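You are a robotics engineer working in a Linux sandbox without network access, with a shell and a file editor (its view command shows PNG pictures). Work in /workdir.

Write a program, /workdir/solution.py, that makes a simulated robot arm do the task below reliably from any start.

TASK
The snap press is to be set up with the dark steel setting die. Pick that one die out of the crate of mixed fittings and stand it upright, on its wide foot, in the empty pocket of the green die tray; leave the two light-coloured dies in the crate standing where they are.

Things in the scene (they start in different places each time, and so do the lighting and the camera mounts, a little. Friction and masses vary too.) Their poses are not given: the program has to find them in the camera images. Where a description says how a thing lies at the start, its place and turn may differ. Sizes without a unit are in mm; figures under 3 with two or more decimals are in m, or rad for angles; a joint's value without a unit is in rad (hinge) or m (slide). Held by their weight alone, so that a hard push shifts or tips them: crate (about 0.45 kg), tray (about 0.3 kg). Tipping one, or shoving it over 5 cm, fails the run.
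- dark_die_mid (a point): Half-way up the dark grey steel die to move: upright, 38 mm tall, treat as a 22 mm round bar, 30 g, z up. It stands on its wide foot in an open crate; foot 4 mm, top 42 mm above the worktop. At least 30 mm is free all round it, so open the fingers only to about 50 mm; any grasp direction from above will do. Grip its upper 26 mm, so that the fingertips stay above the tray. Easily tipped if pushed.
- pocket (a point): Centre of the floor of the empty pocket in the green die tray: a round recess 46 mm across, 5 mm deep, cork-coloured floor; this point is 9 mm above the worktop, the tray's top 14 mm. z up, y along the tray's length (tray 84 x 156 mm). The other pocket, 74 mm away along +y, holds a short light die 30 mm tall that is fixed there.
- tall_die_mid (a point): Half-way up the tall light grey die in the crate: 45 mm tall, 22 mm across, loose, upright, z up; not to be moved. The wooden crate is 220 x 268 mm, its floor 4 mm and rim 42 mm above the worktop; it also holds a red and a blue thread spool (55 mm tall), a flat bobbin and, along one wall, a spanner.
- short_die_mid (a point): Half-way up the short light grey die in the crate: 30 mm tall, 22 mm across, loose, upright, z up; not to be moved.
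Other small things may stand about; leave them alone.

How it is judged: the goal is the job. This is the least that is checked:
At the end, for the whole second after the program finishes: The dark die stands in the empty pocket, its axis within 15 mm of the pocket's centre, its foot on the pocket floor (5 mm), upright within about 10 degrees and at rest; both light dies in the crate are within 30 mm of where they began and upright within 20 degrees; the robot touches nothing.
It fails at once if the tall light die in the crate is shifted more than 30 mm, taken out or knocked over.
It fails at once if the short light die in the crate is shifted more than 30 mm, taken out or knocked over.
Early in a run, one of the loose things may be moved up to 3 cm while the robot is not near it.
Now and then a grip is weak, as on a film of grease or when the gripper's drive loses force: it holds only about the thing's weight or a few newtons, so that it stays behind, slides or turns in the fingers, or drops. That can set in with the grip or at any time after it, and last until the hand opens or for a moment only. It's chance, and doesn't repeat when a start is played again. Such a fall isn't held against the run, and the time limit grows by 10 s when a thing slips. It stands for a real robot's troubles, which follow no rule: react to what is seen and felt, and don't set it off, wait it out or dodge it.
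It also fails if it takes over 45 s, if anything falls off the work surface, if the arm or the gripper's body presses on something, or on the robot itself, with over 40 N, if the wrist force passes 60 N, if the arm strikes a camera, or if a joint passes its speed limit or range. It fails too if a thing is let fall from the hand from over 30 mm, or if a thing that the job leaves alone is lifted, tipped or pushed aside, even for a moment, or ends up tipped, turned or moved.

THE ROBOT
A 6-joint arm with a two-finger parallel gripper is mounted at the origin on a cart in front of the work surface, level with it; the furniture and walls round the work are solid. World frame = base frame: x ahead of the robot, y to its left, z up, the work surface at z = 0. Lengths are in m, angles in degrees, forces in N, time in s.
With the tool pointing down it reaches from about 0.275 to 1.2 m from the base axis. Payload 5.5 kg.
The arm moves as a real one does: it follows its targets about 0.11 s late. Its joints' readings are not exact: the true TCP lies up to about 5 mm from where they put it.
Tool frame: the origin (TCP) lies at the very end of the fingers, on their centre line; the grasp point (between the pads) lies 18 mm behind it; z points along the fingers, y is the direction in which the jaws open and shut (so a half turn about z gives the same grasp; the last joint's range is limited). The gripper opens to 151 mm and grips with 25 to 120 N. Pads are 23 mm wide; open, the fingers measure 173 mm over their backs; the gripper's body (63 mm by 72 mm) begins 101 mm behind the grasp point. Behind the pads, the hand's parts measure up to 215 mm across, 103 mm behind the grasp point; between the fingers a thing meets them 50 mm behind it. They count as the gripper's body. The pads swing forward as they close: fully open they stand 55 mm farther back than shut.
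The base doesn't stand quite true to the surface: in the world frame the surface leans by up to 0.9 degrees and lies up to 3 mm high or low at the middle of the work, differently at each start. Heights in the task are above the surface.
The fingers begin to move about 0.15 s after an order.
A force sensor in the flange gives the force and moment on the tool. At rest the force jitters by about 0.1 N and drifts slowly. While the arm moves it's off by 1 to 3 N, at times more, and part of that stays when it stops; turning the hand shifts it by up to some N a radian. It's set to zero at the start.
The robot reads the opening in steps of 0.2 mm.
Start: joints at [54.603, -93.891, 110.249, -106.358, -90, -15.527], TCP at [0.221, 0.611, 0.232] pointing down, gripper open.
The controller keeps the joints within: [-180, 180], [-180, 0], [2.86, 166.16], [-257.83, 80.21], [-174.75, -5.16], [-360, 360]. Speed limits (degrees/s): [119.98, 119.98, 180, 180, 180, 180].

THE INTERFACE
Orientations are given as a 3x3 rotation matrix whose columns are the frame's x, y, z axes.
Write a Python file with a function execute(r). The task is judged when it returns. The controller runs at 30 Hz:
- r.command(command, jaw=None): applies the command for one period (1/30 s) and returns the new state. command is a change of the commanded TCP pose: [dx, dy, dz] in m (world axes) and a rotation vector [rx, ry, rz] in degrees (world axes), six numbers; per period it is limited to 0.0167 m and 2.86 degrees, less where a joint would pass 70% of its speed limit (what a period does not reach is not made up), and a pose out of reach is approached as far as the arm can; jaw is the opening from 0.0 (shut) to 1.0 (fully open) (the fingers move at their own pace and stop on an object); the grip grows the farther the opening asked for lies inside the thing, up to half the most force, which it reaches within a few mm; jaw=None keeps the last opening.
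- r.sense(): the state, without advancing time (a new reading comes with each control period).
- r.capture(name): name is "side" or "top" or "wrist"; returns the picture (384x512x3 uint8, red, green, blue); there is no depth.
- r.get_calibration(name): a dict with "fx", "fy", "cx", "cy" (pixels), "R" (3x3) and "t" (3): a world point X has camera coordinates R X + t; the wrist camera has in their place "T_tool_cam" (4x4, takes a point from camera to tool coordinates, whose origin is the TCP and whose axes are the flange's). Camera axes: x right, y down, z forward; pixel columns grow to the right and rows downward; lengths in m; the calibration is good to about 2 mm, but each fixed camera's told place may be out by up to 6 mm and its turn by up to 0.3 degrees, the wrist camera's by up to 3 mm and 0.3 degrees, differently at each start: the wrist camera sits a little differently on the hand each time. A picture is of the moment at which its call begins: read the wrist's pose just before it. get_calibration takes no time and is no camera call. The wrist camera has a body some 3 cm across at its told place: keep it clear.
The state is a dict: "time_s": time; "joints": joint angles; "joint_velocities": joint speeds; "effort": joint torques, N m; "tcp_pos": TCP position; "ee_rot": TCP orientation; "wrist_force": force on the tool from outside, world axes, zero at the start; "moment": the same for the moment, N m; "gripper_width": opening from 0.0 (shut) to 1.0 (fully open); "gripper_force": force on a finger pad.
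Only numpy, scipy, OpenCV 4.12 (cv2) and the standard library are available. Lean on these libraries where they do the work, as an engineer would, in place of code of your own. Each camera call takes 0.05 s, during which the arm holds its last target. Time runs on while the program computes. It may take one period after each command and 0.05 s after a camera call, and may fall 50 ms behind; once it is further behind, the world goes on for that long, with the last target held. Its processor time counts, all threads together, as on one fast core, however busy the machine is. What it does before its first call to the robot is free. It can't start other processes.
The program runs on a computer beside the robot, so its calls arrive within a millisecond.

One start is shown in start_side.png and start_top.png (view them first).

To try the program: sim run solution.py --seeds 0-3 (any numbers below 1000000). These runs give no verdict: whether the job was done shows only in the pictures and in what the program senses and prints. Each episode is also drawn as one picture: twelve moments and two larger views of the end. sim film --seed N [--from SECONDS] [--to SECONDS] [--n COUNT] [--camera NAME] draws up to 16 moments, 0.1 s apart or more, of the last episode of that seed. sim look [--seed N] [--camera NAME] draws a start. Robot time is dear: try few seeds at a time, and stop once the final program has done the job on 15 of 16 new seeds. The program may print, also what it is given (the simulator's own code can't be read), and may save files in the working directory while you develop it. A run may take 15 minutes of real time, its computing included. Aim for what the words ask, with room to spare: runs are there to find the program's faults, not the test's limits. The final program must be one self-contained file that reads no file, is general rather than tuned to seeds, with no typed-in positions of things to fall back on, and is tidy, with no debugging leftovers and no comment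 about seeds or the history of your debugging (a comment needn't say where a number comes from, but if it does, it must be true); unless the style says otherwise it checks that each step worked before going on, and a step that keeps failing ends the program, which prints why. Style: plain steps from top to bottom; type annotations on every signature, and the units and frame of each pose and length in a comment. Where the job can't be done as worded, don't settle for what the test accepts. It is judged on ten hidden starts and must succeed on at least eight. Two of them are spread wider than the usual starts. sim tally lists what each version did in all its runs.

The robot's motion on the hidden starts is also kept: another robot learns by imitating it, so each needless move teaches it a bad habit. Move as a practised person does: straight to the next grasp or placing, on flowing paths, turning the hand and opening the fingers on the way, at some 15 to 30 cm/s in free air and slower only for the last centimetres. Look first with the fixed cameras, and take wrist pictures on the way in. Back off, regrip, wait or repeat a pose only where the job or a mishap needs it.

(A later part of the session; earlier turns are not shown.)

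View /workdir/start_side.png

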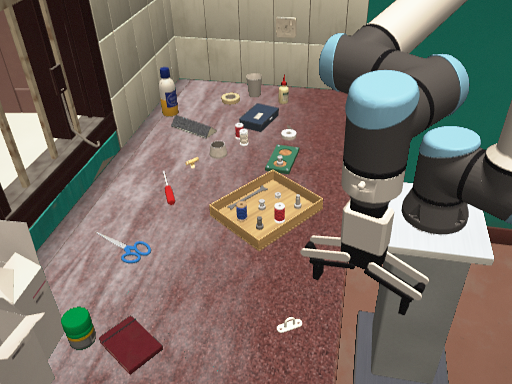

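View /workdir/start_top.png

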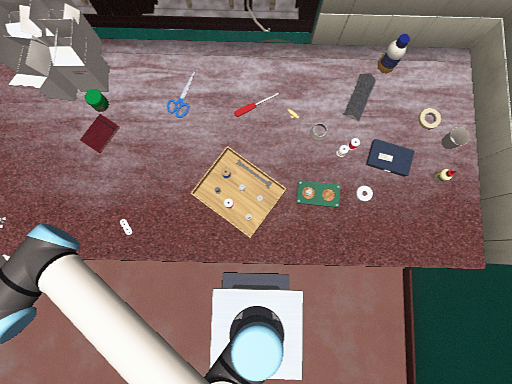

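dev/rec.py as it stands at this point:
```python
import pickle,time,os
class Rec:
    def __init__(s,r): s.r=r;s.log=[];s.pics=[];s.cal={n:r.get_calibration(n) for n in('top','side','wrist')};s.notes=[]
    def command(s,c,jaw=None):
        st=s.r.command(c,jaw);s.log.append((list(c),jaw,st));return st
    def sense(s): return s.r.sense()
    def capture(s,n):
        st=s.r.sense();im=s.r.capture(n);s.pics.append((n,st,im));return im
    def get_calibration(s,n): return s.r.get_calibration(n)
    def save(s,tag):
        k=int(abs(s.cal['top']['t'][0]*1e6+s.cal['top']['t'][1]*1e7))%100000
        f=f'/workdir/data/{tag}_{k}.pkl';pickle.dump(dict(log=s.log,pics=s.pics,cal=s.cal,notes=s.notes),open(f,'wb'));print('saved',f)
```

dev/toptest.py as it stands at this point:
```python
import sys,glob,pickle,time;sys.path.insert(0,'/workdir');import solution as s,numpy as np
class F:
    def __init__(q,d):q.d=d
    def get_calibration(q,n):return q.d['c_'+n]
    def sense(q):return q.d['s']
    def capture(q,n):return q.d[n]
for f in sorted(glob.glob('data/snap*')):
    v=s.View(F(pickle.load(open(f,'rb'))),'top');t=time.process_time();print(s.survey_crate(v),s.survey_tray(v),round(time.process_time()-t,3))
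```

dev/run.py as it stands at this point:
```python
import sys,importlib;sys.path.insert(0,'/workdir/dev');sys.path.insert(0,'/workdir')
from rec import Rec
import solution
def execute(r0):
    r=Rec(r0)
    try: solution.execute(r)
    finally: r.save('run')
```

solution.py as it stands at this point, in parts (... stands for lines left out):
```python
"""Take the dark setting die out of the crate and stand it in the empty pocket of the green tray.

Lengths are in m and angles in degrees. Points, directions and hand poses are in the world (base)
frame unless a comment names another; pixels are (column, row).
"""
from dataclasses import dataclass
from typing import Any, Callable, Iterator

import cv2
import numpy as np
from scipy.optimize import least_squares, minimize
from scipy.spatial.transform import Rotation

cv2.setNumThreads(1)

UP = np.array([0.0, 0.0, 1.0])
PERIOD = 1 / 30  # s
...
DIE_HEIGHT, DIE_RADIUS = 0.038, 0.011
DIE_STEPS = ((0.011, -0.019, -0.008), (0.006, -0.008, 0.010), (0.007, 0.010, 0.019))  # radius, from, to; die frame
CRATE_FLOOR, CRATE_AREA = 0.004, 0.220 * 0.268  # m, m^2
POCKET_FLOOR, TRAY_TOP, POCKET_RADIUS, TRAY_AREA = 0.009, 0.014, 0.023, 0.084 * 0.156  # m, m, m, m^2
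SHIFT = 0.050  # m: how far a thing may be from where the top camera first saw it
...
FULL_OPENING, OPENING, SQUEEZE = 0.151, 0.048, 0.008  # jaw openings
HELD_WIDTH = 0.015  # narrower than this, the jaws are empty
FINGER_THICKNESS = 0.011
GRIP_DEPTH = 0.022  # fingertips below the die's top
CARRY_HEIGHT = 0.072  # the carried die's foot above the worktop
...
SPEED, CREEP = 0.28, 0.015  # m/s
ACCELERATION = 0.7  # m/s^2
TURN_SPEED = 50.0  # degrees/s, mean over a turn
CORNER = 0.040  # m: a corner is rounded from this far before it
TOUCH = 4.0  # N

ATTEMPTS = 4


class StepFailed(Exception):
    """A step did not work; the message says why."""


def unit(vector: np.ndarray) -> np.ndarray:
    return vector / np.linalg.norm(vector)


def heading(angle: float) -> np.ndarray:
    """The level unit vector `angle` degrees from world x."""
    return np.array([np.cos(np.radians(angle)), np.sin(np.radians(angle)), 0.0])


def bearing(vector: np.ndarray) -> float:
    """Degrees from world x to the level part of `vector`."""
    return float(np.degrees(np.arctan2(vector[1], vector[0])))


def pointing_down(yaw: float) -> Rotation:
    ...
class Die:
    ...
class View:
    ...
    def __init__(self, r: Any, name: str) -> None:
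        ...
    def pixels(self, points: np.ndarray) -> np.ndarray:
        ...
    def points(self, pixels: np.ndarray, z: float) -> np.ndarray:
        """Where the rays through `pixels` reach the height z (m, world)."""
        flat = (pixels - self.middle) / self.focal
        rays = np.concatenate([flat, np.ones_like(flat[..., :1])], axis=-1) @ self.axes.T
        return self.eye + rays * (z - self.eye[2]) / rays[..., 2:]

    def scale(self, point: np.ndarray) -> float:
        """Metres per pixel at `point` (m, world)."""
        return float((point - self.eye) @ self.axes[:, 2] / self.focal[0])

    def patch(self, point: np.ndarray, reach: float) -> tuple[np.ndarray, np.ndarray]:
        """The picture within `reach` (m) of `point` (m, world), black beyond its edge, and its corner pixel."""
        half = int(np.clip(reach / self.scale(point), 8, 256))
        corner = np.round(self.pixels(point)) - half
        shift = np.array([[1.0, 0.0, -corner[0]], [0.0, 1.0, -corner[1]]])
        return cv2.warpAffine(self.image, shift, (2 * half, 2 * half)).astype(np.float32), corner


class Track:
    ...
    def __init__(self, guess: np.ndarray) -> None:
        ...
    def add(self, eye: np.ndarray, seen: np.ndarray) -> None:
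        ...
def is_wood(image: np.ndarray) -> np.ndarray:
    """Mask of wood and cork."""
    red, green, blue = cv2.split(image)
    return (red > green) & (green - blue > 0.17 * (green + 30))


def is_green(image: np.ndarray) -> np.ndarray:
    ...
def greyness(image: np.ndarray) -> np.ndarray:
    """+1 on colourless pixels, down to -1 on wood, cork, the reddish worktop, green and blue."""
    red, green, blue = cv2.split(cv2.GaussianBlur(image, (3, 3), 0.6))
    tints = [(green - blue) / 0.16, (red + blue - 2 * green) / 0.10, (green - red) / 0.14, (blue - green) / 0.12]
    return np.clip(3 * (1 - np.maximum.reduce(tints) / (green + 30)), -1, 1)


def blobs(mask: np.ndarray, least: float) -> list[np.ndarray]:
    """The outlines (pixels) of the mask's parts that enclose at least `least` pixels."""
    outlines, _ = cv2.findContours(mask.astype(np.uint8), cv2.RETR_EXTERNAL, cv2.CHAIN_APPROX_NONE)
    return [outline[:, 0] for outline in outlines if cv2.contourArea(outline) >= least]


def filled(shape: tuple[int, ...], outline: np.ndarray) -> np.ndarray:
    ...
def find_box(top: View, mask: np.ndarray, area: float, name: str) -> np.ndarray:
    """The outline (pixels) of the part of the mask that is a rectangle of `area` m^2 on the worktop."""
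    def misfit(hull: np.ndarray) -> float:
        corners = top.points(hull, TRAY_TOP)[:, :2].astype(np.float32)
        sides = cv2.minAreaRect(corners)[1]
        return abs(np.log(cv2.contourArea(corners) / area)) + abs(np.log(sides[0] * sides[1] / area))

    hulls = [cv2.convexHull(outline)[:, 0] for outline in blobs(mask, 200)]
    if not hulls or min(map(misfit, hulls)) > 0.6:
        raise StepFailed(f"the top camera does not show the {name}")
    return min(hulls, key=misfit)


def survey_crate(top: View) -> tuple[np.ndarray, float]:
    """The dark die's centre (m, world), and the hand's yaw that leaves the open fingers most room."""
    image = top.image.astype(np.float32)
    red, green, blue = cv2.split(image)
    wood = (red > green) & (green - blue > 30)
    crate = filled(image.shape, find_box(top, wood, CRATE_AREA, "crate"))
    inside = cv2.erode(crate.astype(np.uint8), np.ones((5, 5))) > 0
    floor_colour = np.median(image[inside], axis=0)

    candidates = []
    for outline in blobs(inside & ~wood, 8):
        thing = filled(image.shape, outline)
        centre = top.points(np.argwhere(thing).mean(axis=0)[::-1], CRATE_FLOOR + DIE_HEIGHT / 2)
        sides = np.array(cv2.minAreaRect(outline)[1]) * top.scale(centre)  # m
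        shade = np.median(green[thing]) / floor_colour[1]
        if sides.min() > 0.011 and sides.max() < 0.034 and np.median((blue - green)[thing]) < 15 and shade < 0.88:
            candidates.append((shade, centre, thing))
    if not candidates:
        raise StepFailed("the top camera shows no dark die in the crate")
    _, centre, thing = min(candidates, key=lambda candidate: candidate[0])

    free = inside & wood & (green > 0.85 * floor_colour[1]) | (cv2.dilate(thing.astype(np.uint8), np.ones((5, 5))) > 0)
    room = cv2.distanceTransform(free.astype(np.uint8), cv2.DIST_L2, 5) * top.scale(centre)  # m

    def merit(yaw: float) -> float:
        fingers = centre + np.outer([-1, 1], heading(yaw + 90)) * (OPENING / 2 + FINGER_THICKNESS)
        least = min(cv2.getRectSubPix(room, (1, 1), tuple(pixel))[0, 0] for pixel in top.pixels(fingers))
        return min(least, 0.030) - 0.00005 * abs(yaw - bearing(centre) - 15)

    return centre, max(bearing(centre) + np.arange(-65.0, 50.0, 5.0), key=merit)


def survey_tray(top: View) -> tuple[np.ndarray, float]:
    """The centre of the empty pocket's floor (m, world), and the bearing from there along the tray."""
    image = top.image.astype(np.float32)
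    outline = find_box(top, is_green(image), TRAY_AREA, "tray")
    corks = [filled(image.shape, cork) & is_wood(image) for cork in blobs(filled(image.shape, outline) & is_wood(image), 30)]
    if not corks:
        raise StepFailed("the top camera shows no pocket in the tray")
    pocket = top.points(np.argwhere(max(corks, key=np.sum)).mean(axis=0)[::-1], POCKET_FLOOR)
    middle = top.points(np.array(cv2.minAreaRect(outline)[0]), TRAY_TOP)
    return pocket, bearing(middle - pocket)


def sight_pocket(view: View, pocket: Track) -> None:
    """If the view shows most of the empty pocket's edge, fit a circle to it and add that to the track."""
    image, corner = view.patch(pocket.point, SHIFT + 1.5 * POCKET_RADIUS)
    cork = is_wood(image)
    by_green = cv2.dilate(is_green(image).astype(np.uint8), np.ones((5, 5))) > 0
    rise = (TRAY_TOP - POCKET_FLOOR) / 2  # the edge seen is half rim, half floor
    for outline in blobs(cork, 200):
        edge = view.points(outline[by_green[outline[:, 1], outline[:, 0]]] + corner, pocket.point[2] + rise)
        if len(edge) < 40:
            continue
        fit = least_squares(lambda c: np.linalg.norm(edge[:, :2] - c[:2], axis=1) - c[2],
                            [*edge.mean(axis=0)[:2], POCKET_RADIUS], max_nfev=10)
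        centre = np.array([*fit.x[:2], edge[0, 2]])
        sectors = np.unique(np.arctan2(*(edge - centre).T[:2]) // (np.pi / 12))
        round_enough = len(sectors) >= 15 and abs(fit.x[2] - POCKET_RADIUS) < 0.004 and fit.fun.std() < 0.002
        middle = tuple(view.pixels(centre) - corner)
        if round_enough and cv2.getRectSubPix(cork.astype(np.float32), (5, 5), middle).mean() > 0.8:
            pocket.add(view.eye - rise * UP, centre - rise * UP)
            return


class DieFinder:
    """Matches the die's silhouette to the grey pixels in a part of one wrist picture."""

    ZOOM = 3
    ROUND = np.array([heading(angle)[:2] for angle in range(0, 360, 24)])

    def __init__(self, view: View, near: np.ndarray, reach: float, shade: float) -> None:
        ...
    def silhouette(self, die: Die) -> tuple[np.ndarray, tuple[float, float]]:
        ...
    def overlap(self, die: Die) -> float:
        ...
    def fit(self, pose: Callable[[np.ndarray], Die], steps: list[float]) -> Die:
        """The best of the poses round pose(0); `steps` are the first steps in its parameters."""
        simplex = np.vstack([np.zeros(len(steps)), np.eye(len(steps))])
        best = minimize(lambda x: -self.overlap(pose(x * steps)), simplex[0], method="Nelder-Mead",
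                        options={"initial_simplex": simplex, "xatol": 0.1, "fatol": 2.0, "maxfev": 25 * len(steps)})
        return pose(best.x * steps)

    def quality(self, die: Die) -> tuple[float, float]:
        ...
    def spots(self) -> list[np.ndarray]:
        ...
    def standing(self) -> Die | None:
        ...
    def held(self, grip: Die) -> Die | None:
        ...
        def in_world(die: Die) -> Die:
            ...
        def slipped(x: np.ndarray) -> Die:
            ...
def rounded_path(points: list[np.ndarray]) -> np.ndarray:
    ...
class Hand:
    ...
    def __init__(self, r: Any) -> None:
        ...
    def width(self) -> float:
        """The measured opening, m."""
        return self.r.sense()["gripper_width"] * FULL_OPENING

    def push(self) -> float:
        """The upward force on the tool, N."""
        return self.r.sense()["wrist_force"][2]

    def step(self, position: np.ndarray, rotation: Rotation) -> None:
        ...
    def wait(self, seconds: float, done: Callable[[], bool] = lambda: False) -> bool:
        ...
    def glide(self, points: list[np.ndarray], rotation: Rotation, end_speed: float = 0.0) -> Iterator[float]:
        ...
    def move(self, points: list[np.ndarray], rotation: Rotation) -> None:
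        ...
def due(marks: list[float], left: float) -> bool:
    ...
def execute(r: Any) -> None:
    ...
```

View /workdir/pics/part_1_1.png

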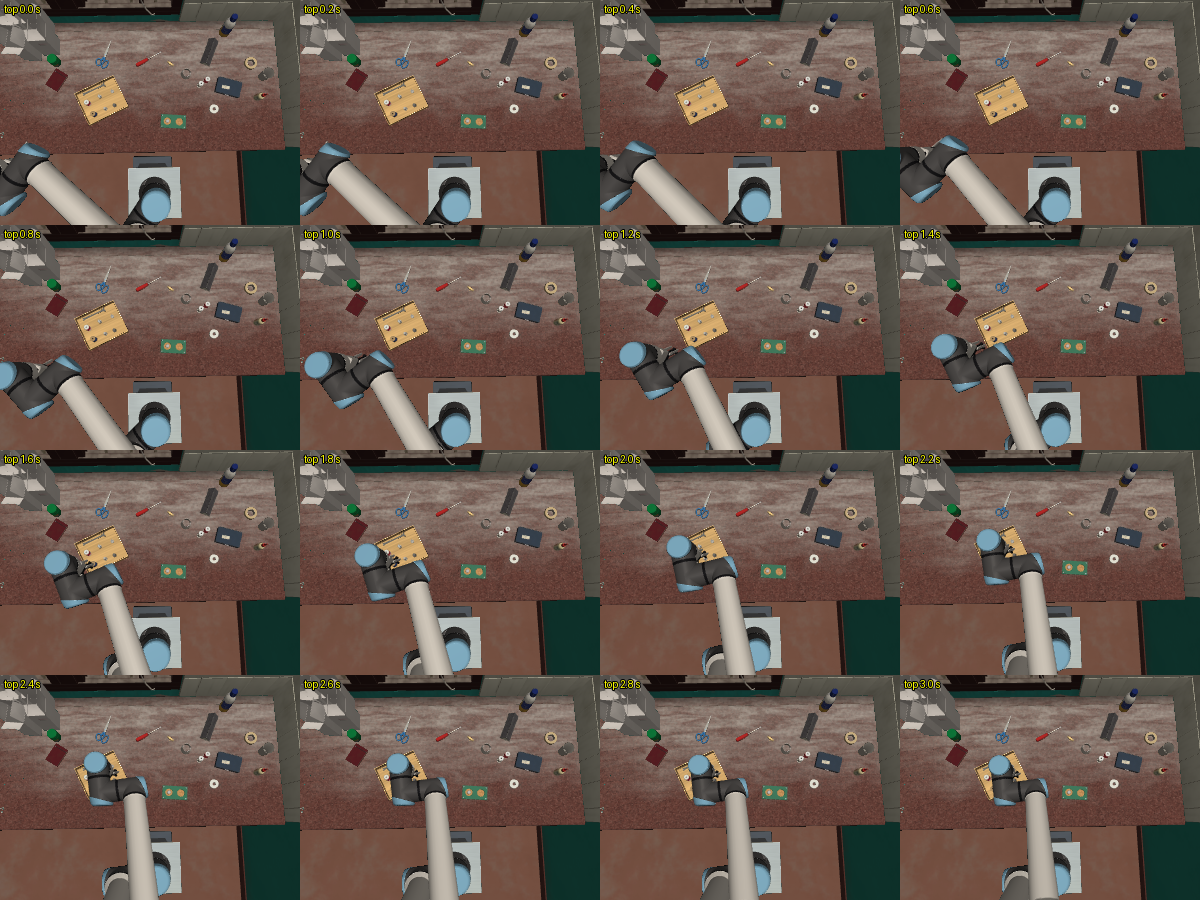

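```bash
cd /workdir; cat > solution.py <<'E'
"""Take the dark setting die out of the crate and stand it in the empty pocket of the green tray.

Lengths are in m and angles in degrees. Points and directions are in the world (base) frame unless a
comment names another; pixels are (column, row).

A hand pose is five numbers: the TCP's x, y, z (m, world); the yaw (degrees from world x to the hand's
camera side); and the lean (degrees from upright, the hand's body tipping towards its camera side).
The jaws thus always open and shut along a level line.
"""
from dataclasses import dataclass
from typing import Any, Callable, Iterator

import cv2
import numpy as np
from scipy import ndimage
from scipy.optimize import least_squares, minimize
from scipy.spatial.transform import Rotation

cv2.setNumThreads(1)

UP = np.array([0.0, 0.0, 1.0])
PERIOD = 1 / 30  # s

# The things: m; heights are above the worktop.
DIE_HEIGHT, DIE_RADIUS = 0.038, 0.011
# The die's foot, shank and head: radius, and from where to where along its axis (0 at its centre).
DIE_PARTS = ((0.011, -0.019, -0.008), (0.006, -0.008, 0.010), (0.007, 0.010, 0.019))
CRATE_FLOOR, POCKET_FLOOR, TRAY_TOP, POCKET_RADIUS = 0.004, 0.009, 0.014, 0.023
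CRATE_AREA, TRAY_AREA = 0.220 * 0.268, 0.084 * 0.156  # m^2
SHIFT = 0.050  # how far a thing may be from where it was last seen

# The hand: m.
FULL_OPENING, OPENING, SMALL_OPENING, SQUEEZE = 0.151, 0.048, 0.040, 0.010  # between the pads
HELD_WIDTH = 0.015  # jaws narrower than this are empty
FINGER_THICKNESS, PAD_WIDTH = 0.011, 0.023
WRIST_BEHIND, WRIST_MIN_REACH = 0.40, 0.35  # the arm's wrist: behind the TCP, and from the base axis
GRIP_DEPTH = 0.022  # fingertips below the standing die's top
CARRY_HEIGHT = 0.088  # TCP above the worktop: the held die clears the rim and the spools
PICK_LEAN = 30.0  # degrees, when taking a fallen die; the rest of its quarter turn is at the pocket

# The motion.
SPEED, CREEP = 0.28, 0.015  # m/s
ACCELERATION = 0.7  # m/s^2
POSE_SCALE = np.array([1.0, 1.0, 1.0, 0.005, 0.005])  # along a path a degree counts as 5 mm
CORNER = 0.040  # m: a corner is rounded from this far before it
TOUCH, BUMP = 2.5, 12.0  # N upward on the tool: while creeping, while gliding
LIMP = 4.0  # N on a pad: too little to trust the grip

ATTEMPTS = 5


class StepFailed(Exception):
    """A step did not work; the message says why."""


def length(vector: np.ndarray) -> float:
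    return float(np.linalg.norm(vector))


def heading(angle: float) -> np.ndarray:
    """The level unit vector `angle` degrees from world x."""
    return np.array([np.cos(np.radians(angle)), np.sin(np.radians(angle)), 0.0])


def bearing(vector: np.ndarray) -> float:
    """Degrees from world x to the level part of `vector`."""
    return float(np.degrees(np.arctan2(vector[1], vector[0])))


def make_pose(tcp: np.ndarray, yaw: float, lean: float = 0.0) -> np.ndarray:
    return np.array([*tcp, yaw, lean])


def shifted(pose: np.ndarray, by: np.ndarray) -> np.ndarray:
    """The pose moved by a vector (m, world)."""
    return pose + [*by, 0.0, 0.0]


def at_height(pose: np.ndarray, z: float) -> np.ndarray:
    """The pose with its TCP at the height z (m, world)."""
    return shifted(pose, (z - pose[2]) * UP)


def orientation(yaw: float, lean: float) -> Rotation:
    """The tool's orientation (world) at this yaw and lean."""
    return Rotation.from_euler("xyz", [180.0, lean, yaw], degrees=True)


@dataclass
class Die:
    centre: np.ndarray  # m, half-way up its axis; world frame, or tool frame where it is called a grip
    axis: np.ndarray  # unit vector from foot to head, same frame

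    def in_tool(self, tcp: np.ndarray, tool: np.ndarray) -> "Die":
        """From the world frame to that of a tool at `tcp` (m, world) with the axes `tool` (world)."""
        return Die((self.centre - tcp) @ tool, self.axis @ tool)

    def in_world(self, tcp: np.ndarray, tool: np.ndarray) -> "Die":
        return Die(tcp + tool @ self.centre, tool @ self.axis)

    def stands(self) -> bool:
        return self.axis[2] > 0.7


# ---------------------------------------------------------------- cameras

class View:
    """One picture, with the pose of the camera and of the hand at that moment."""

    def __init__(self, r: Any, name: str) -> None:
        calibration, state = r.get_calibration(name), r.sense()
        self.image = r.capture(name).astype(np.float32)
        self.tcp, self.tool = np.array(state["tcp_pos"]), np.array(state["ee_rot"])  # m and axes, world
        self.focal = np.array([calibration["fx"], calibration["fy"]])  # pixels
        self.middle = np.array([calibration["cx"], calibration["cy"]])  # pixels
        if name == "wrist":
            mount = np.array(calibration["T_tool_cam"])
            self.axes = self.tool @ mount[:3, :3]  # the camera's axes, world
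            self.eye = self.tcp + self.tool @ mount[:3, 3]  # the camera's place: m, world
        else:
            self.axes = np.array(calibration["R"]).T
            self.eye = -self.axes @ np.array(calibration["t"])

    def pixels(self, points: np.ndarray) -> np.ndarray:
        """Where `points` (m, world) appear."""
        local = (points - self.eye) @ self.axes
        return local[..., :2] / local[..., 2:] * self.focal + self.middle

    def points(self, pixels: np.ndarray, z: float) -> np.ndarray:
        """Where the rays through `pixels` reach the height z (m, world)."""
        flat = (pixels - self.middle) / self.focal
        rays = np.concatenate([flat, np.ones_like(flat[..., :1])], axis=-1) @ self.axes.T
        return self.eye + rays * (z - self.eye[2]) / rays[..., 2:]

    def scale(self, point: np.ndarray) -> float:
        """Metres per pixel at `point` (m, world)."""
        return float((point - self.eye) @ self.axes[:, 2] / self.focal[0])

    def patch(self, point: np.ndarray, reach: float) -> tuple[np.ndarray, np.ndarray]:
        """The picture within `reach` (m) of `point` (m, world), black beyond its edge, and its corner pixel."""
        half = int(np.clip(reach / self.scale(point), 8, 290))
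        corner = np.round(self.pixels(point)) - half
        shift = np.array([[1.0, 0.0, -corner[0]], [0.0, 1.0, -corner[1]]])
        return cv2.warpAffine(self.image, shift, (2 * half, 2 * half), flags=cv2.INTER_NEAREST), corner


class Track:
    """The place of a point at rest, triangulated from the rays along which it has been seen."""

    def __init__(self, guess: np.ndarray) -> None:
        self.guess, self.point = guess, guess  # m, world
        self.rays: list[tuple[np.ndarray, np.ndarray]] = []  # a point on each (m, world) and its direction

    def add(self, eye: np.ndarray, seen: np.ndarray) -> None:
        """Add the ray from `eye` through `seen` (both m, world)."""
        ray = (seen - eye) / length(seen - eye)
        if length(np.cross(ray, self.point - eye)) > 0.005:  # it has been moved: the earlier rays are void
            self.rays = []
        self.rays.append((eye, ray))
        height_weight = 0.02  # of the guessed height, against 1 for each ray
        normal, target = height_weight * np.outer(UP, UP), height_weight * self.guess[2] * UP
        for start, direction in self.rays:
            across = np.eye(3) - np.outer(direction, direction)
            normal, target = normal + across, target + across @ start
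        z = np.clip(np.linalg.solve(normal, target)[2], self.guess[2] - 0.012, self.guess[2] + 0.012)
        self.point = eye + ray * (z - eye[2]) / ray[2]  # the latest view, the nearest, fixes x and y


@dataclass
class Scene:
    """What is known of the work."""
    pocket: Track  # the centre of the empty pocket's floor
    tray_bearing: float  # degrees, from the empty pocket to the full one
    worktop: float = 0.0  # the worktop's height: m, world
    shade: float = 0.0  # the green level of the die's lit faces in wrist pictures; 0 until seen


# ---------------------------------------------------------------- colours and shapes

def tints(image: np.ndarray) -> tuple[np.ndarray, np.ndarray, np.ndarray]:
    """How yellow, how pink and how green each pixel is, whatever its brightness; 0 on grey."""
    red, green, blue = cv2.split(image)
    level = green + 30
    return (green - blue) / level, (red + blue - 2 * green) / level, (green - red) / level


def is_wood(image: np.ndarray) -> np.ndarray:
    """Mask of wood and cork."""
    yellow, _, green = tints(image)
    return (yellow > 0.16) & (green < 0)


def is_green(image: np.ndarray) -> np.ndarray:
    yellow, _, green = tints(image)
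    return (green > 0.14) & (yellow > 0.06)


def greyness(image: np.ndarray) -> np.ndarray:
    """+1 on colourless pixels, down to -1 on wood, cork, the reddish worktop, green and blue."""
    yellow, pink, green = tints(cv2.GaussianBlur(image, (3, 3), 0.6))
    wood = is_wood(image)
    yellow_limit = 0.72 * np.median(yellow[wood]) if wood.mean() > 0.3 else 0.16  # glare yellows wood and steel alike
    colour = np.maximum.reduce([yellow / yellow_limit, -yellow / 0.12, pink / 0.10, green / 0.14])
    return np.clip(3 * (1 - colour), -1, 1).astype(np.float32)


def grown(mask: np.ndarray, by: int) -> np.ndarray:
    """The mask widened by so many pixels."""
    return cv2.dilate(mask.astype(np.uint8), np.ones((2 * by + 1, 2 * by + 1))) > 0


def outlines(mask: np.ndarray, least: float) -> list[np.ndarray]:
    """The outlines (pixels) of the mask's parts that enclose at least `least` pixels."""
    found, _ = cv2.findContours(mask.astype(np.uint8), cv2.RETR_EXTERNAL, cv2.CHAIN_APPROX_NONE)
    return [outline[:, 0] for outline in found if cv2.contourArea(outline) >= least]


def filled(outline: np.ndarray, like: np.ndarray) -> np.ndarray:
    """A mask of what the outline (pixels) encloses, as large as the picture `like`."""
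    return cv2.fillPoly(np.zeros(like.shape[:2], np.uint8), [outline], 1) > 0


def centroid(mask: np.ndarray) -> np.ndarray:
    """The mask's middle, pixels."""
    return cv2.findNonZero(mask.astype(np.uint8))[:, 0].mean(axis=0)


def finger_room(view: View, free: np.ndarray, centre: np.ndarray, yaws: np.ndarray) -> np.ndarray:
    """For each yaw, how far (m) the `free` pixels reach round the backs of fingers open round `centre` (m, world)."""
    room = cv2.distanceTransform(free.astype(np.uint8), cv2.DIST_L2, 5) * view.scale(centre)
    backs = np.array([heading(yaw + 90) for yaw in yaws]) * (OPENING / 2 + FINGER_THICKNESS)
    sides = [ndimage.map_coordinates(room, view.pixels(centre + side).T[::-1], order=1, mode="nearest")
             for side in (backs, -backs)]
    return np.minimum(*sides)


# ---------------------------------------------------------------- the top camera's survey

def find_box(top: View, mask: np.ndarray, area: float, name: str) -> np.ndarray:
    """The outline (pixels) of the part of the mask that is a rectangle of `area` m^2 on the worktop."""
    def misfit(hull: np.ndarray) -> float:
        corners = top.points(hull, TRAY_TOP)[:, :2].astype(np.float32)  # m, world
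        sides = cv2.minAreaRect(corners)[1]
        return abs(np.log(cv2.contourArea(corners) / area)) + abs(np.log(sides[0] * sides[1] / area))

    hulls = [cv2.convexHull(outline)[:, 0] for outline in outlines(mask, 200)]
    if not hulls or min(map(misfit, hulls)) > 0.8:
        raise StepFailed(f"the top camera does not show the {name}")
    return min(hulls, key=misfit)


def survey_crate(top: View) -> tuple[Die, float]:
    """The dark die, and a yaw for the hand that leaves the open fingers room beside it."""
    red, green, blue = cv2.split(top.image)
    wood = (red > green) & (green - blue > 30)
    inside = ~grown(~filled(find_box(top, wood, CRATE_AREA, "crate"), wood), 2)
    floor_shade = np.median(green[inside])

    candidates = []
    for outline in outlines(inside & ~wood, 8):
        thing = filled(outline, wood)
        centre = top.points(centroid(thing), CRATE_FLOOR + DIE_HEIGHT / 2)  # m, world
        sides = np.array(cv2.minAreaRect(outline)[1]) * top.scale(centre)  # m
        shade = np.median(green[thing]) / floor_shade
        if sides.min() > 0.011 and sides.max() < 0.036 and np.median((blue - green)[thing]) < 15 and shade < 0.88:
            candidates.append((shade, centre, thing))
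    if not candidates:
        raise StepFailed("the top camera shows no dark die in the crate")
    _, centre, thing = min(candidates, key=lambda candidate: candidate[0])

    # With its camera on the side away from the base, the hand hides neither the die nor the tray.
    turns = np.arange(-70.0, 36.0, 5.0)
    free = (inside & wood & (green > 0.85 * floor_shade)) | grown(thing, 2)
    merit = np.minimum(finger_room(top, free, centre, bearing(centre) + turns), 0.025) - 0.0001 * abs(turns)
    return Die(centre, UP), bearing(centre) + turns[merit.argmax()]


def survey_tray(top: View) -> Scene:
    """Find the tray, and in it the pocket that shows the most cork."""
    outline = find_box(top, is_green(top.image), TRAY_AREA, "tray")
    cork = filled(outline, top.image) & is_wood(top.image)
    pockets = [filled(edge, cork) & cork for edge in outlines(cork, 30)]
    if not pockets:
        raise StepFailed("the top camera shows no pocket in the tray")
    pocket = top.points(centroid(max(pockets, key=np.sum)), POCKET_FLOOR)  # m, world
    middle = top.points(centroid(filled(outline, cork)), TRAY_TOP)  # m, world
    return Scene(Track(pocket), bearing(middle - pocket))


# ---------------------------------------------------------------- the wrist camera's close looks

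def sight_pocket(view: View, pocket: Track) -> None:
    """If the view shows most of the empty pocket's edge, fit a circle to it and add that to the track."""
    image, corner = view.patch(pocket.point, SHIFT + 1.5 * POCKET_RADIUS)
    cork, by_green = is_wood(image), grown(is_green(image), 2)
    rise = (TRAY_TOP - POCKET_FLOOR) / 2 * UP  # m: the edge that is seen is half rim, half floor
    z = (pocket.point + rise)[2]  # m, world
    for outline in outlines(cork, 200):
        edge = view.points(outline[by_green[outline[:, 1], outline[:, 0]]] + corner, z)[:, :2]  # m, world
        if len(edge) < 40:
            continue
        fit = least_squares(lambda c: np.linalg.norm(edge - c[:2], axis=1) - c[2],
                            [*edge.mean(axis=0), POCKET_RADIUS], max_nfev=10)
        centre = np.array([*fit.x[:2], z])  # m, world
        arc = 15 * len(np.unique(np.degrees(np.arctan2(*(edge - centre[:2]).T)) // 15))  # degrees
        is_pocket = arc > 210 and abs(fit.x[2] - POCKET_RADIUS) < 0.004 and fit.fun.std() < 0.002
        middle = tuple(view.pixels(centre) - corner)
        if is_pocket and cv2.getRectSubPix(cork.astype(np.float32), (5, 5), middle).mean() > 0.8:
            pocket.add(view.eye - rise, centre - rise)
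            return


class DieFinder:
    """Matches the die's silhouette to the grey pixels in a part of one wrist picture."""

    ZOOM = 3  # silhouettes are drawn this much finer than the picture
    CIRCLE = np.array([heading(angle)[:2] for angle in range(0, 360, 24)])

    def __init__(self, view: View, near: np.ndarray, reach: float, scene: Scene) -> None:
        """Look within `reach` (m) of `near` (m, world)."""
        self.view, self.near, self.reach, self.scene = view, near, reach, scene
        self.image, self.corner = view.patch(near, reach + DIE_HEIGHT)
        self.level = self.image[..., 1]
        wood = is_wood(self.image)
        self.shade = 0.72 * np.median(self.level[wood]) if wood.mean() > 0.4 else scene.shade
        self.evidence = greyness(self.image)
        self.evidence[self.level < 0.3 * self.shade] = 0  # the black fingers may hide anything

    def silhouette(self, die: Die) -> tuple[np.ndarray, np.ndarray]:
        """For a window round the die (world frame): how much of each pixel it covers, and the evidence."""
        side = np.cross(die.axis, [0.6, 0.48, 0.64])
        ring = self.CIRCLE @ np.array([side, np.cross(die.axis, side)]) / length(side)
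        middle = np.round(self.view.pixels(die.centre))
        half = int(0.030 / max(self.view.scale(die.centre), 0.0005))
        window = (2 * half + 1, 2 * half + 1)
        canvas = np.zeros(np.multiply(window, self.ZOOM), np.uint8)
        for radius, low, high in DIE_PARTS:
            rims = die.centre + np.vstack([radius * ring + low * die.axis, radius * ring + high * die.axis])
            corners = (self.view.pixels(rims) - middle + half + 0.5) * self.ZOOM - 0.5
            cv2.fillConvexPoly(canvas, cv2.convexHull((corners * 16).astype(np.int32)), 255, shift=4)
        cover = cv2.resize(canvas, window, interpolation=cv2.INTER_AREA) / 255
        return cover, cv2.getRectSubPix(self.evidence, window, tuple(middle - self.corner))

    def overlap(self, die: Die) -> float:
        cover, evidence = self.silhouette(die)
        return float(np.sum(cover * evidence))

    def quality(self, die: Die) -> tuple[float, float]:
        """How grey the picture is within the die's silhouette and just outside it, from -1 to 1."""
        cover, evidence = self.silhouette(die)
        return float(evidence[cover > 0.5].mean()), float(evidence[grown(cover > 0.5, 3) & (cover < 0.1)].mean())

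    def fit(self, pose: Callable[[np.ndarray], Die], steps: list[float]) -> Die:
        """The best of the die's poses round pose(0); `steps` are the first steps in its parameters."""
        simplex = np.vstack([np.zeros(len(steps)), np.eye(len(steps))])
        best = minimize(lambda x: -self.overlap(pose(np.clip(x, -6, 6) * steps)), simplex[0], method="Nelder-Mead",
                        options={"initial_simplex": simplex, "xatol": 0.1, "fatol": 2.0, "maxfev": 25 * len(steps)})
        return pose(np.clip(best.x, -6, 6) * steps)

    def fit_standing(self, centre: np.ndarray) -> Die:
        """The upright die that fits best round `centre` (m, world)."""
        return self.fit(lambda x: Die(centre + [x[0], x[1], 0], UP), [0.002, 0.002])

    def fit_lying(self, centre: np.ndarray) -> Die:
        """The fallen die that fits best round `centre` (m, world)."""
        def balanced(angle: float) -> np.ndarray:
            return centre + 0.003 * heading(angle)  # the silhouette's middle lies towards the wide foot

        angle = max(range(0, 360, 20), key=lambda a: self.overlap(Die(balanced(a), heading(a))))
        return self.fit(lambda x: Die(balanced(angle) + [x[0], x[1], 0], heading(angle + x[2])), [0.002, 0.002, 8.0])

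    def spots(self) -> list[np.ndarray]:
        """The middles (pixels) of the grey parts that have about the die's size and shade, nearest first."""
        grey = cv2.morphologyEx((self.evidence > 0.1).astype(np.uint8), cv2.MORPH_OPEN, np.ones((3, 3)))
        found = []
        for outline in outlines(grey, (0.014 / self.view.scale(self.near)) ** 2):
            thing = filled(outline, grey)
            middle = centroid(thing) + self.corner
            centre = self.view.points(middle, self.near[2])  # m, world
            small = max(cv2.minAreaRect(outline)[1]) * self.view.scale(centre) < 0.065
            dark = 0.55 * self.shade < np.percentile(self.level[thing], 85) < 1.35 * self.shade
            if small and dark and length(centre - self.near) < self.reach:
                found.append((length(centre - self.near), tuple(middle)))
        return [np.array(middle) for _, middle in sorted(found)]

    def matches(self, die: Die) -> bool:
        inside, outside = self.quality(die)
        return inside > 0.6 and outside < -0.4

    def standing(self) -> Die | None:
        """The die, if it is seen standing with its centre at the height of `near`."""
        fits = (self.fit_standing(self.view.points(spot, self.near[2])) for spot in self.spots())
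        return next(filter(self.matches, fits), None)

    def support(self, spot: np.ndarray) -> float:
        """The height (m, world) of what the thing at `spot` (pixels) rests on, told by the colour round it."""
        scene = self.scene
        point = self.view.points(spot, self.near[2])  # m, world
        if length((point - scene.pocket.point)[:2]) < 0.6 * POCKET_RADIUS:
            return scene.pocket.point[2]
        image, _ = self.view.patch(point, 0.022)
        if is_green(image).mean() > 0.3:
            return scene.pocket.point[2] + TRAY_TOP - POCKET_FLOOR
        return scene.worktop + (CRATE_FLOOR if is_wood(image).mean() > 0.5 else 0.0)

    def anyhow(self) -> Die | None:
        """The die, whether it stands or lies."""
        for spot in self.spots()[:4]:
            support = self.support(spot)
            die = max(self.fit_standing(self.view.points(spot, support + DIE_HEIGHT / 2)),
                      self.fit_lying(self.view.points(spot, support + DIE_RADIUS)), key=self.overlap)
            if self.matches(die):
                return die
        return None

    def held(self, grip: Die) -> Die:
        """The die in the fingers (tool frame): as at `grip`, unless it has plainly slid or turned since."""
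        tcp, tool = self.view.tcp, self.view.tool
        before = grip.in_world(tcp, tool)

        def slipped(x: np.ndarray) -> Die:
            turn = Rotation.from_rotvec(x[2] * tool[:, 1], degrees=True)
            return Die(before.centre + x[0] * tool[:, 1] - x[1] * UP, turn.apply(before.axis))

        now = self.fit(slipped, [0.001, 0.004, 8.0])
        return now.in_tool(tcp, tool) if self.quality(now)[0] > self.quality(before)[0] + 0.04 else grip

    def roomy_yaw(self, die: Die, yaw: float) -> float:
        """`yaw`, or another if the open fingers would come down on something beside the standing die."""
        grey = (self.evidence > 0) | (self.level < 0.4 * self.shade)
        parts = cv2.connectedComponents(grown(grey, 1).astype(np.uint8))[1]
        own = self.view.pixels(np.array([die.centre, *(self.view.tcp + [[0, side, -0.01] @ self.view.tool.T
                                                                        for side in (-0.03, 0.03)])]))
        known = np.isin(parts, ndimage.map_coordinates(parts, (own - self.corner).T[::-1], order=0)) & (parts > 0)
        yellow, pink, _ = tints(self.image)
        wood = is_wood(self.image)
        wall = wood & (self.level < 0.8 * self.shade)
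        spool = (yellow < -0.2) | (pink > 0.7)
        taken = cv2.morphologyEx((((grey & ~known) | wall | spool) & ~known).astype(np.uint8), cv2.MORPH_OPEN, np.ones((5, 5)))
        free = cv2.warpAffine(1 - taken, np.array([[1.0, 0.0, self.corner[0]], [0.0, 1.0, self.corner[1]]]),
                              self.view.image.shape[1::-1], borderValue=1)
        turns = np.arange(-90.0, 91.0, 10.0)
        merit = np.minimum(finger_room(self.view, free, die.centre, yaw + turns), 0.012) - 0.00005 * abs(turns)
        return yaw if merit[turns == 0][0] > 0.004 else yaw + turns[merit.argmax()]


# ---------------------------------------------------------------- moving

def rounded_path(poses: list[np.ndarray]) -> np.ndarray:
    """Closely and evenly spaced poses along the line through `poses`, with its corners rounded."""
    corners = np.array(poses) * POSE_SCALE
    line = [corners[0]]
    u = np.linspace(0, 1, 200)[:, None]
    for corner, after in zip(corners[1:-1], corners[2:]):
        back, on = line[-1] - corner, after - corner
        enter = corner + back * min(1.0, CORNER / (length(back) + 1e-9))
        leave = corner + on * min(0.6, CORNER / (length(on) + 1e-9))
        line.extend((1 - u) ** 2 * enter + 2 * u * (1 - u) * corner + u ** 2 * leave)
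    line = np.array([*line, corners[-1]])
    along = np.concatenate([[0], np.cumsum(np.linalg.norm(np.diff(line, axis=0), axis=1))])
    marks = np.linspace(0, along[-1], int(along[-1] / 0.001) + 3)
    return np.column_stack([np.interp(marks, along, column) for column in line.T]) / POSE_SCALE


def timetable(path: np.ndarray, end_speed: float) -> tuple[np.ndarray, np.ndarray]:
    """The way (m) and the time (s) to each pose of the path: slower in bends, and gentle at the end."""
    pace = length((path[1] - path[0]) * POSE_SCALE) + 1e-9  # m
    along = pace * np.arange(len(path))
    bend = np.linalg.norm(np.gradient(np.gradient(path * POSE_SCALE, pace, axis=0), pace, axis=0), axis=1)  # 1/m
    squared = np.minimum(SPEED ** 2, 1.5 * ACCELERATION / (bend + 1e-9))  # (m/s)^2
    squared[0], squared[-1] = 0.0, end_speed ** 2
    gain = 2 * ACCELERATION * pace * np.where(along > along[-1] - 0.03, 0.5, 1.0)
    for i in range(1, len(path)):
        squared[i] = min(squared[i], squared[i - 1] + gain[i])
    for i in range(len(path) - 2, -1, -1):
        squared[i] = min(squared[i], squared[i + 1] + gain[i])
    speed = np.sqrt(squared)
    return along, np.concatenate([[0], np.cumsum(2 * pace / (speed[1:] + speed[:-1]))])


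class Hand:
    """Keeps the commanded pose and opening, and moves them smoothly."""

    def __init__(self, r: Any) -> None:
        self.r = r
        state = r.sense()
        self.rotation = Rotation.from_matrix(state["ee_rot"])  # as commanded, world
        self.pose = make_pose(state["tcp_pos"], bearing(self.rotation.as_matrix()[:, 0]))  # as commanded
        self.last_step = np.zeros(5)  # the pose's change in the last period
        self.opening = state["gripper_width"] * FULL_OPENING  # m, as commanded
        self.correction = np.zeros(3)  # m, world: by how much the path under way is to be shifted

    def tcp(self) -> np.ndarray:
        """The measured TCP: m, world."""
        return np.array(self.r.sense()["tcp_pos"])

    def width(self) -> float:
        """The measured opening, m."""
        return self.r.sense()["gripper_width"] * FULL_OPENING

    def pinch(self) -> float:
        """The force on a pad, N."""
        return self.r.sense()["gripper_force"]

    def push(self) -> float:
        """The upward force on the tool, N."""
        return self.r.sense()["wrist_force"][2]

    def look(self) -> View:
        return View(self.r, "wrist")

    def nearest_yaw(self, yaw: float) -> float:
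        """The same yaw give or take whole turns, nearest the present one within the last joint's range."""
        same = [angle for angle in yaw % 360 + np.array([-360.0, 0.0]) if abs(angle) < 270]
        return min(same, key=lambda angle: abs(angle - self.pose[3]))

    def step(self, pose: np.ndarray) -> None:
        rotation = orientation(*pose[3:])
        turn = (rotation * self.rotation.inv()).as_rotvec(degrees=True)
        self.r.command([*(pose - self.pose)[:3], *turn], self.opening / FULL_OPENING)
        self.pose, self.rotation, self.last_step = pose, rotation, pose - self.pose

    def wait(self, seconds: float, done: Callable[[], bool] = bool) -> bool:
        """Hold still for `seconds`, or until `done`; tells whether it is."""
        for _ in range(round(seconds / PERIOD)):
            if done():
                return True
            self.step(self.pose)
        return done()

    def glide(self, poses: list[np.ndarray], end_speed: float = 0.0) -> Iterator[float]:
        """Pass through `poses`, ending at `end_speed` (m/s); yields the way left (m) after each period."""
        path = rounded_path([self.pose, *poses])
        along, times = timetable(path, end_speed)
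        self.correction, eased, shift = np.zeros(3), np.zeros(3), np.zeros(3)  # m, world
        for now in np.linspace(0, times[-1], int(np.ceil(times[-1] / PERIOD)) + 1)[1:]:
            way = np.interp(now, times, along)
            eased += 0.35 * (self.correction - eased)
            shift += 0.35 * (eased - shift)
            self.step(shifted(np.array([np.interp(way, along, column) for column in path.T]), shift))
            yield along[-1] - way

    def move(self, poses: list[np.ndarray], end_speed: float = 0.0) -> None:
        for _ in self.glide(poses, end_speed):
            pass

    def halt(self) -> None:
        """Brake to a stop."""
        step = self.last_step
        for share in (0.75, 0.5, 0.25, 0.0):
            self.step(self.pose + share * step)

    def recoil(self) -> None:
        """Take the load off after a bump, by drawing the target back up past the hand."""
        self.step(at_height(self.pose, self.tcp()[2] + 0.004))
        self.last_step = np.zeros(5)

    def creep_to(self, pose: np.ndarray) -> bool:
        """Sink slowly towards `pose` and stop on touching something; tells whether it touched."""
        pushes = [self.push()]
        for target in np.linspace(self.pose, pose, int(length(pose - self.pose) / (CREEP * PERIOD)) + 2)[1:]:
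            self.step(target)
            if self.push() - np.median(pushes) > TOUCH:
                self.step(at_height(self.pose, self.tcp()[2]))
                return True
            pushes.append(self.push())
        return False

    def close(self) -> None:
        self.opening = SQUEEZE
        self.wait(0.8, lambda: self.pinch() > 40 or self.width() < HELD_WIDTH)
        if not HELD_WIDTH < self.width() < 2 * DIE_RADIUS + 0.004:
            raise StepFailed(f"the fingers closed to {self.width() * 1000:.0f} mm, which is not the die")

    def let_go(self) -> None:
        """Open the fingers and draw them back along their length to the carrying height."""
        self.opening = OPENING
        if not self.wait(1.0, lambda: self.width() > 0.032):
            raise StepFailed("the fingers did not open")
        if abs(self.pose[4]) < 10:
            self.move([shifted(self.pose, 0.065 * UP)])
        else:
            back = shifted(self.pose, self.rotation.apply([0, 0, -0.05]))
            self.move([back, at_height(back, self.pose[2] + 0.075)])

    def resume(self) -> None:
        """Come to rest, and go on from where the arm really is, in case it could not follow."""
        self.halt()
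        self.wait(0.6, lambda: length(self.r.sense()["joint_velocities"]) < 1.0)
        if length(self.tcp() - self.pose[:3]) > 0.003:
            self.pose = make_pose(self.tcp(), *self.pose[3:])
            self.rotation = Rotation.from_matrix(self.r.sense()["ee_rot"])


def due(marks: list[float], left: float) -> bool:
    """Whether the way `left` (m) has passed any of the `marks` (m); those it has passed are struck out."""
    passed = any(left <= mark for mark in marks)
    marks[:] = [mark for mark in marks if mark < left]
    return passed


# ---------------------------------------------------------------- the steps

def pick_standing(hand: Hand, scene: Scene, die: Die, yaw: float) -> Die:
    """Swoop onto the standing die, aiming by wrist pictures on the way, and grip it; returns the grip."""
    track = Track(die.centre)
    grasp = make_pose(die.centre + (DIE_HEIGHT / 2 - GRIP_DEPTH) * UP, yaw)
    above = at_height(grasp, np.clip(hand.pose[2], grasp[2] + 0.065, grasp[2] + 0.090))
    marks = [0.32, 0.22, 0.13, 0.07]  # m of the way left, at which pictures are taken
    hand.opening = OPENING
    free_push = hand.push()  # N
    for left in hand.glide([above, grasp]):
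        if due(marks, left):
            finder = DieFinder(hand.look(), np.array([*die.centre[:2], track.point[2]]), SHIFT, scene)
            seen, aim = finder.standing(), track.point
            if seen:
                track.add(finder.view.eye, seen.centre)
                hand.correction, scene.shade = track.point - die.centre, finder.shade
            if not marks and (not track.rays or length(track.point - aim) > 0.010):
                raise StepFailed("the die is not standing where it was expected")
            if not marks and seen and finder.roomy_yaw(seen, yaw) != yaw:
                raise StepFailed("something is in the fingers' way")
            free_push = hand.push()
        elif not marks and hand.push() - free_push > BUMP:
            hand.recoil()
            raise StepFailed("the fingers came down on something")
    hand.close()
    scene.worktop += hand.correction[2]
    return Die(track.point, UP).in_tool(hand.pose[:3], hand.rotation.as_matrix())


def pick_lying(hand: Hand, scene: Scene, die: Die, lean: float) -> Die:
    """Grip the fallen die by its middle, with the hand leaning over its head; returns the grip."""
    def grasp_pose(die: Die) -> np.ndarray:
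        tip_drop = PAD_WIDTH / 2 * np.sin(np.radians(lean))  # m: the fingertips' lowest corner, below the TCP
        tcp = die.centre + 0.002 * die.axis + (tip_drop - DIE_RADIUS) * UP  # m, world: that corner on the ground
        return make_pose(tcp, hand.nearest_yaw(bearing(die.axis)), lean)

    def backed(pose: np.ndarray, by: float) -> np.ndarray:
        return shifted(pose, orientation(*pose[3:]).apply([0, 0, -by]))

    hand.opening = SMALL_OPENING
    hand.move([backed(grasp_pose(die), 0.090)])
    finder = DieFinder(hand.look(), die.centre, 0.03, scene)
    spots = finder.spots()
    die = finder.fit_lying(finder.view.points(spots[0], die.centre[2])) if spots else die
    if not finder.matches(die):
        raise StepFailed("the fallen die is not lying where it was expected")

    grasp = grasp_pose(die)
    free_push = hand.push()  # N
    for _ in hand.glide([backed(grasp, 0.050), backed(grasp, 0.014)], CREEP):
        if hand.push() - free_push > BUMP:
            hand.recoil()
            raise StepFailed("the fingers came down on something")
    if hand.creep_to(backed(grasp, -0.007)):
        hand.move([backed(hand.pose, 0.003)])  # the pads swing forward as they close
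    hand.close()
    return die.in_tool(hand.pose[:3], hand.rotation.as_matrix())


def turn_lying(hand: Hand, scene: Scene, die: Die) -> Die:
    """Lay the fallen die down again across the line to the base; returns how it should lie now."""
    pick_lying(hand, scene, die, 0.0)
    yaw = min((hand.nearest_yaw(bearing(die.centre) + side) for side in (-90, 90)), key=lambda y: abs(y - hand.pose[3]))
    down = make_pose(hand.pose[:3], yaw)
    level = scene.worktop + CARRY_HEIGHT  # m, world
    hand.move([at_height(hand.pose, level), at_height(down, level), shifted(down, 0.008 * UP)], CREEP)
    hand.creep_to(shifted(down, -0.002 * UP))
    hand.let_go()
    return Die(die.centre, heading(yaw))


def pick(hand: Hand, scene: Scene, die: Die, yaw: float) -> Die:
    """Grip the die so that it can be stood up; returns the grip."""
    if die.stands():
        return pick_standing(hand, scene, die, yaw)
    wrist = die.centre + WRIST_BEHIND * np.sin(np.radians(PICK_LEAN)) * die.axis  # m, world
    if length(wrist[:2]) < WRIST_MIN_REACH:
        die = turn_lying(hand, scene, die)
    return pick_lying(hand, scene, die, PICK_LEAN)


def upright_lean(grip: Die) -> float:
    """The hand's lean at which the gripped die (tool frame) is upright."""
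    return float(np.clip(np.degrees(np.arctan2(-grip.axis[0], -grip.axis[2])), -68.0, 35.0))


def carry(hand: Hand, scene: Scene, grip: Die) -> np.ndarray:
    """Bring the die to just above the pocket, watching both on the way; returns the pose that sets it down."""
    def seated(grip: Die) -> np.ndarray:
        centre = scene.pocket.point + DIE_HEIGHT / 2 * UP  # m, world
        return make_pose(centre - orientation(yaw, lean).apply(grip.centre), yaw, lean)

    if not scene.pocket.rays:
        scene.pocket = Track(np.array([*scene.pocket.point[:2], scene.worktop + POCKET_FLOOR]))
    for _ in range(ATTEMPTS):
        lean = upright_lean(grip) if abs(upright_lean(grip)) > 8 else 0.0
        if lean < -PICK_LEAN:
            yaw = hand.nearest_yaw(scene.tray_bearing + 120)  # leaning away from the base, past the fixed die
        elif scene.pocket.rays:
            yaw = hand.pose[3]
        else:
            yaw = min(hand.pose[3], bearing(scene.pocket.point - hand.pose[:3]) + 95)  # the pocket in view
        goal = seated(grip)
        level = scene.worktop + CARRY_HEIGHT  # m, world
        marks = [0.27, 0.18, 0.10, 0.05]  # m of the way left, at which pictures are taken
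        free_push = hand.push()  # N
        for left in hand.glide([at_height(hand.pose, level), at_height(goal, level), shifted(goal, 0.006 * UP)], CREEP):
            if hand.width() < HELD_WIDTH:
                raise StepFailed("the die slipped out of the fingers")
            if not marks and hand.push() - free_push > BUMP:
                hand.recoil()
                return seated(grip)
            if left < 0.03 and hand.pinch() < LIMP:  # it may be sliding down: feel for the floor from here
                hand.halt()
                return seated(grip)
            if due(marks, left):
                view = hand.look()
                sight_pocket(view, scene.pocket)
                grip = DieFinder(view, view.tcp, 0.02, scene).held(grip)
                hand.correction, free_push = (seated(grip) - goal)[:3], hand.push()
                if abs(upright_lean(grip) - lean) > 14 or not (marks or scene.pocket.rays):
                    break
        else:
            return seated(grip)
        hand.halt()
        if not scene.pocket.rays:
            hand.move([at_height(shifted(hand.pose, -0.05 * heading(yaw)), level + 0.03)])
            sight_pocket(hand.look(), scene.pocket)
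    raise SystemExit("the die could not be lined up with the pocket")


def set_down(hand: Hand, seated: np.ndarray) -> None:
    """Lower the die until it touches, or a little past the pose `seated` if the grip is too weak to tell."""
    hand.creep_to(shifted(seated, -0.005 * UP))
    hand.let_go()


def is_seated(scene: Scene, die: Die | None) -> bool:
    """Whether the die (world frame) stands with its whole foot in the pocket."""
    return bool(die and die.stands() and length((die.centre - scene.pocket.point)[:2]) < POCKET_RADIUS - DIE_RADIUS)


def find_again(hand: Hand, scene: Scene, near: np.ndarray) -> tuple[Die, float]:
    """Find the die at rest round `near` (m, world); returns it, and a yaw to take it at if it stands."""
    hand.opening = OPENING
    hand.resume()
    yaw = hand.pose[3]
    near = np.array([*near[:2], scene.worktop + DIE_HEIGHT / 2])
    for ahead, height in ((0.0, CARRY_HEIGHT), (-0.08, 0.17), (0.10, 0.20), (-0.18, 0.22)):  # m from `near`
        lookout = at_height(make_pose(near + ahead * heading(yaw), yaw), scene.worktop + height)
        if length(lookout[:2]) < WRIST_MIN_REACH:
            continue
        if length((lookout - hand.pose) * POSE_SCALE) > 0.025:
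            hand.move([at_height(hand.pose, max(hand.pose[2], scene.worktop + CARRY_HEIGHT)), lookout])
        before = None
        for _ in range(12):
            finder = DieFinder(hand.look(), near, 0.45, scene)
            sight_pocket(finder.view, scene.pocket)
            die = finder.anyhow()
            if die is None:
                break
            if before and length(die.centre - before.centre) < 0.002:
                return die, DieFinder(finder.view, die.centre, SHIFT, scene).roomy_yaw(die, yaw)
            before = die
            hand.wait(0.1)
    raise SystemExit("the die is nowhere to be seen")


def execute(r: Any) -> None:
    hand = Hand(r)
    try:
        top = View(r, "top")
        die, yaw = survey_crate(top)
        scene = survey_tray(top)
        for _ in range(ATTEMPTS):
            try:
                grip = pick(hand, scene, die, yaw)
                seated = carry(hand, scene, grip)
                set_down(hand, seated)
                finder = DieFinder(hand.look(), scene.pocket.point + DIE_HEIGHT / 2 * UP, POCKET_RADIUS, scene)
                die = finder.standing()
                if not is_seated(scene, die):
                    raise StepFailed("the die did not end up standing in the pocket")
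            except StepFailed as failure:
                print(f"Looking again: {failure}.")
                die, yaw = find_again(hand, scene, hand.tcp())
            if is_seated(scene, die):
                print("The dark die stands in the pocket.")
                return
        print(f"Stopped: the die is not in the pocket after {ATTEMPTS} attempts.")
    except (StepFailed, SystemExit) as failure:
        print(f"Stopped: {failure}.")
E
cat > dev/run.py <<'E'
import sys,importlib,time;sys.path.insert(0,'/workdir/dev');sys.path.insert(0,'/workdir')
import numpy as np
from rec import Rec
import solution as s
R=[None]
def mm(x):return (np.array(x)*1000).round(1)
def P(*a):print(f"{R[0].sense()['time_s']:.2f}",*a)
def wrap(o,n,f):
    g=getattr(o,n)
    def w(*a,**k):
        v=g(*a,**k);f(v,*a);return v
    setattr(o,n,w)
def D(d):return None if d is None else f"{mm(d.centre)} {d.axis.round(2)}"
def trace(verbose=False):
    if verbose:
        wrap(s.DieFinder,'standing',lambda v,q:P('standing',D(v),v and np.round(q.quality(v),2)))
        wrap(s.Track,'add',lambda v,q,*a:P('  track',mm(q.point),len(q.rays)))
    wrap(s.DieFinder,'anyhow',lambda v,q:P('anyhow',D(v),v and np.round(q.quality(v),2),len(q.spots())))
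    wrap(s.DieFinder,'held',lambda v,q,g:v is g or P('held changed',D(g),'->',D(v)))
    wrap(s,'pick',lambda v,h,sc,d,y:P('picked; top-err',mm(h.correction),'yaw',round(h.pose[3]),'grip',D(v)))
    wrap(s,'carry',lambda v,h,sc,g:(R.append(v),P('carried; rays',len(sc.pocket.rays),'corr',mm(h.correction))))
    wrap(s.Hand,'creep_to',lambda v,h,p:P('creep touch',v,'z above limit',mm(h.tcp()[2]-p[2]),'pinch',round(h.pinch())))
    wrap(s,'is_seated',lambda v,sc,d:P('seated',v,d and mm(d.centre-sc.pocket.point)))
def report(r):
    t=np.array([x[2]['time_s'] for x in r.log]);print('max gap',np.diff(t).max().round(3),'pics',len(r.pics))
    on=False;last=60
    for c,j,st in r.log:
        g=st['gripper_force']
        if j*151>20:on=False;last=60
        elif g>55:on=True
        if on and abs(g-last)>max(1.,.35*last):print(f"   grip {st['time_s']:.2f} {mm(st['tcp_pos']).round()} w={st['gripper_width']*151:.1f} f={g:.1f}");last=g
def execute(r0,make=Rec,verbose=False):
    r=make(r0);R[0]=r;trace(verbose)
    try: s.execute(r)
    finally: report(r);r.save('run')
E
python3 dev/toptest.py | cut -c1-150 | head -3 && sim run dev/run.py --seeds 2-5
```

```text
(Die(centre=array([0.57094127, 0.31059632, 0.023     ]), axis=array([0., 0., 1.])), np.float64(28.546521721267556)) Scene(pocket=<solution.Track objec
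(Die(centre=array([0.4752025 , 0.09237213, 0.023     ]), axis=array([0., 0., 1.])), np.float64(36.000246161656804)) Scene(pocket=<solution.Track objec
(Die(centre=array([0.53270922, 0.24534672, 0.023     ]), axis=array([0., 0., 1.])), np.float64(49.729098352415555)) Scene(pocket=<solution.Track objec
seed 2: ran (9.47 s)
  peaks (forces smoothed over 0.04 s; joint_speed as a share of its limit): {'wrist_N': 12.62, 'joint_speed': 0.24}
  printed:
    3.38 picked; top-err [-1.4 -5.8  7.4] yaw 29 grip [ 0. -0. -3.] [ 0.  0. -1.]
    6.15 held changed [ 0. -0. -3.] [ 0.  0. -1.] -> [ 0.   0.6 -2.4] [ 0.03  0.   -1.  ]
    6.62 carried; rays 4 corr [ 9.6  3.3 -6. ]
    7.08 creep touch True z above limit 5.8 pinch 63
    8.17 seated True [-0.5 -0.5 19. ]
    8.17 seated True [-0.5 -0.5 19. ]
    The dark die stands in the pocket.
    max gap 0.083 pics 10
    saved /workdir/data/run_30677.pkl
seed 3: ran (9.23 s)
  peaks (forces smoothed over 0.04 s; joint_speed as a share of its limit): {'wrist_N': 13.67, 'joint_speed': 0.25}
  printed:
    3.15 picked; top-err [6.2 4.  1.7] yaw 63 grip [-0. -0. -3.] [-0.  0. -1.]
    4.80 held changed [-0. -0. -3.] [-0.  0. -1.] -> [-0.  -0.6 -1.2] [ 0.  0. -1.]
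    6.25 carried; rays 4 corr [21.2 -7.5 -0.4]
    6.85 creep touch True z above limit 4.1 pinch 63
    7.93 seated True [ 0.3 -0.9 19. ]
    7.93 seated True [ 0.3 -0.9 19. ]
    The dark die stands in the pocket.
    max gap 0.083 pics 10
    saved /workdir/data/run_86874.pkl
seed 4: ran (9.13 s)
  peaks (forces smoothed over 0.04 s; joint_speed as a share of its limit): {'wrist_N': 14.16, 'joint_speed': 0.27}
  printed:
    3.52 picked; top-err [ 9.6 -4.7  2.4] yaw 29 grip [-0.  0. -3.] [ 0.  0. -1.]
    6.35 carried; rays 4 corr [ 24.  -16.6   0.4]
    6.75 creep touch True z above limit 7.1 pinch 63
    7.83 seated True [-0.5  0.5 19. ]
    7.83 seated True [-0.5  0.5 19. ]
    The dark die stands in the pocket.
    max gap 0.083 pics 10
    saved /workdir/data/run_38770.pkl
seed 5: ran (9.87 s)
  peaks (forces smoothed over 0.04 s; joint_speed as a share of its limit): {'wrist_N': 13.87, 'joint_speed': 0.25}
  printed:
    4.52 picked; top-err [ 5.9 -4.7  1.3] yaw -39 grip [-0.  0. -3.] [ 0.  0. -1.]
    6.55 held changed [-0.  0. -3.] [ 0.  0. -1.] -> [-0.   0.4 -3.5] [ 0.02  0.   -1.  ]
    7.05 carried; rays 4 corr [-22.9   4.2  -5.6]
    7.48 creep touch True z above limit 6.6 pinch 63
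    8.57 seated True [-0.6  0.2 19. ]
    8.57 seated True [-0.6  0.2 19. ]
    The dark die stands in the pocket.
    max gap 0.083 pics 10
    saved /workdir/data/run_91885.pkl
seed 2 drawn, picture: /workdir/pics/film_21_2.png
seed 3 drawn, picture: /workdir/pics/film_21_3.png
seed 4 drawn, picture: /workdir/pics/film_21_4.png
seed 5 drawn, picture: /workdir/pics/film_21_5.png
4 run
```

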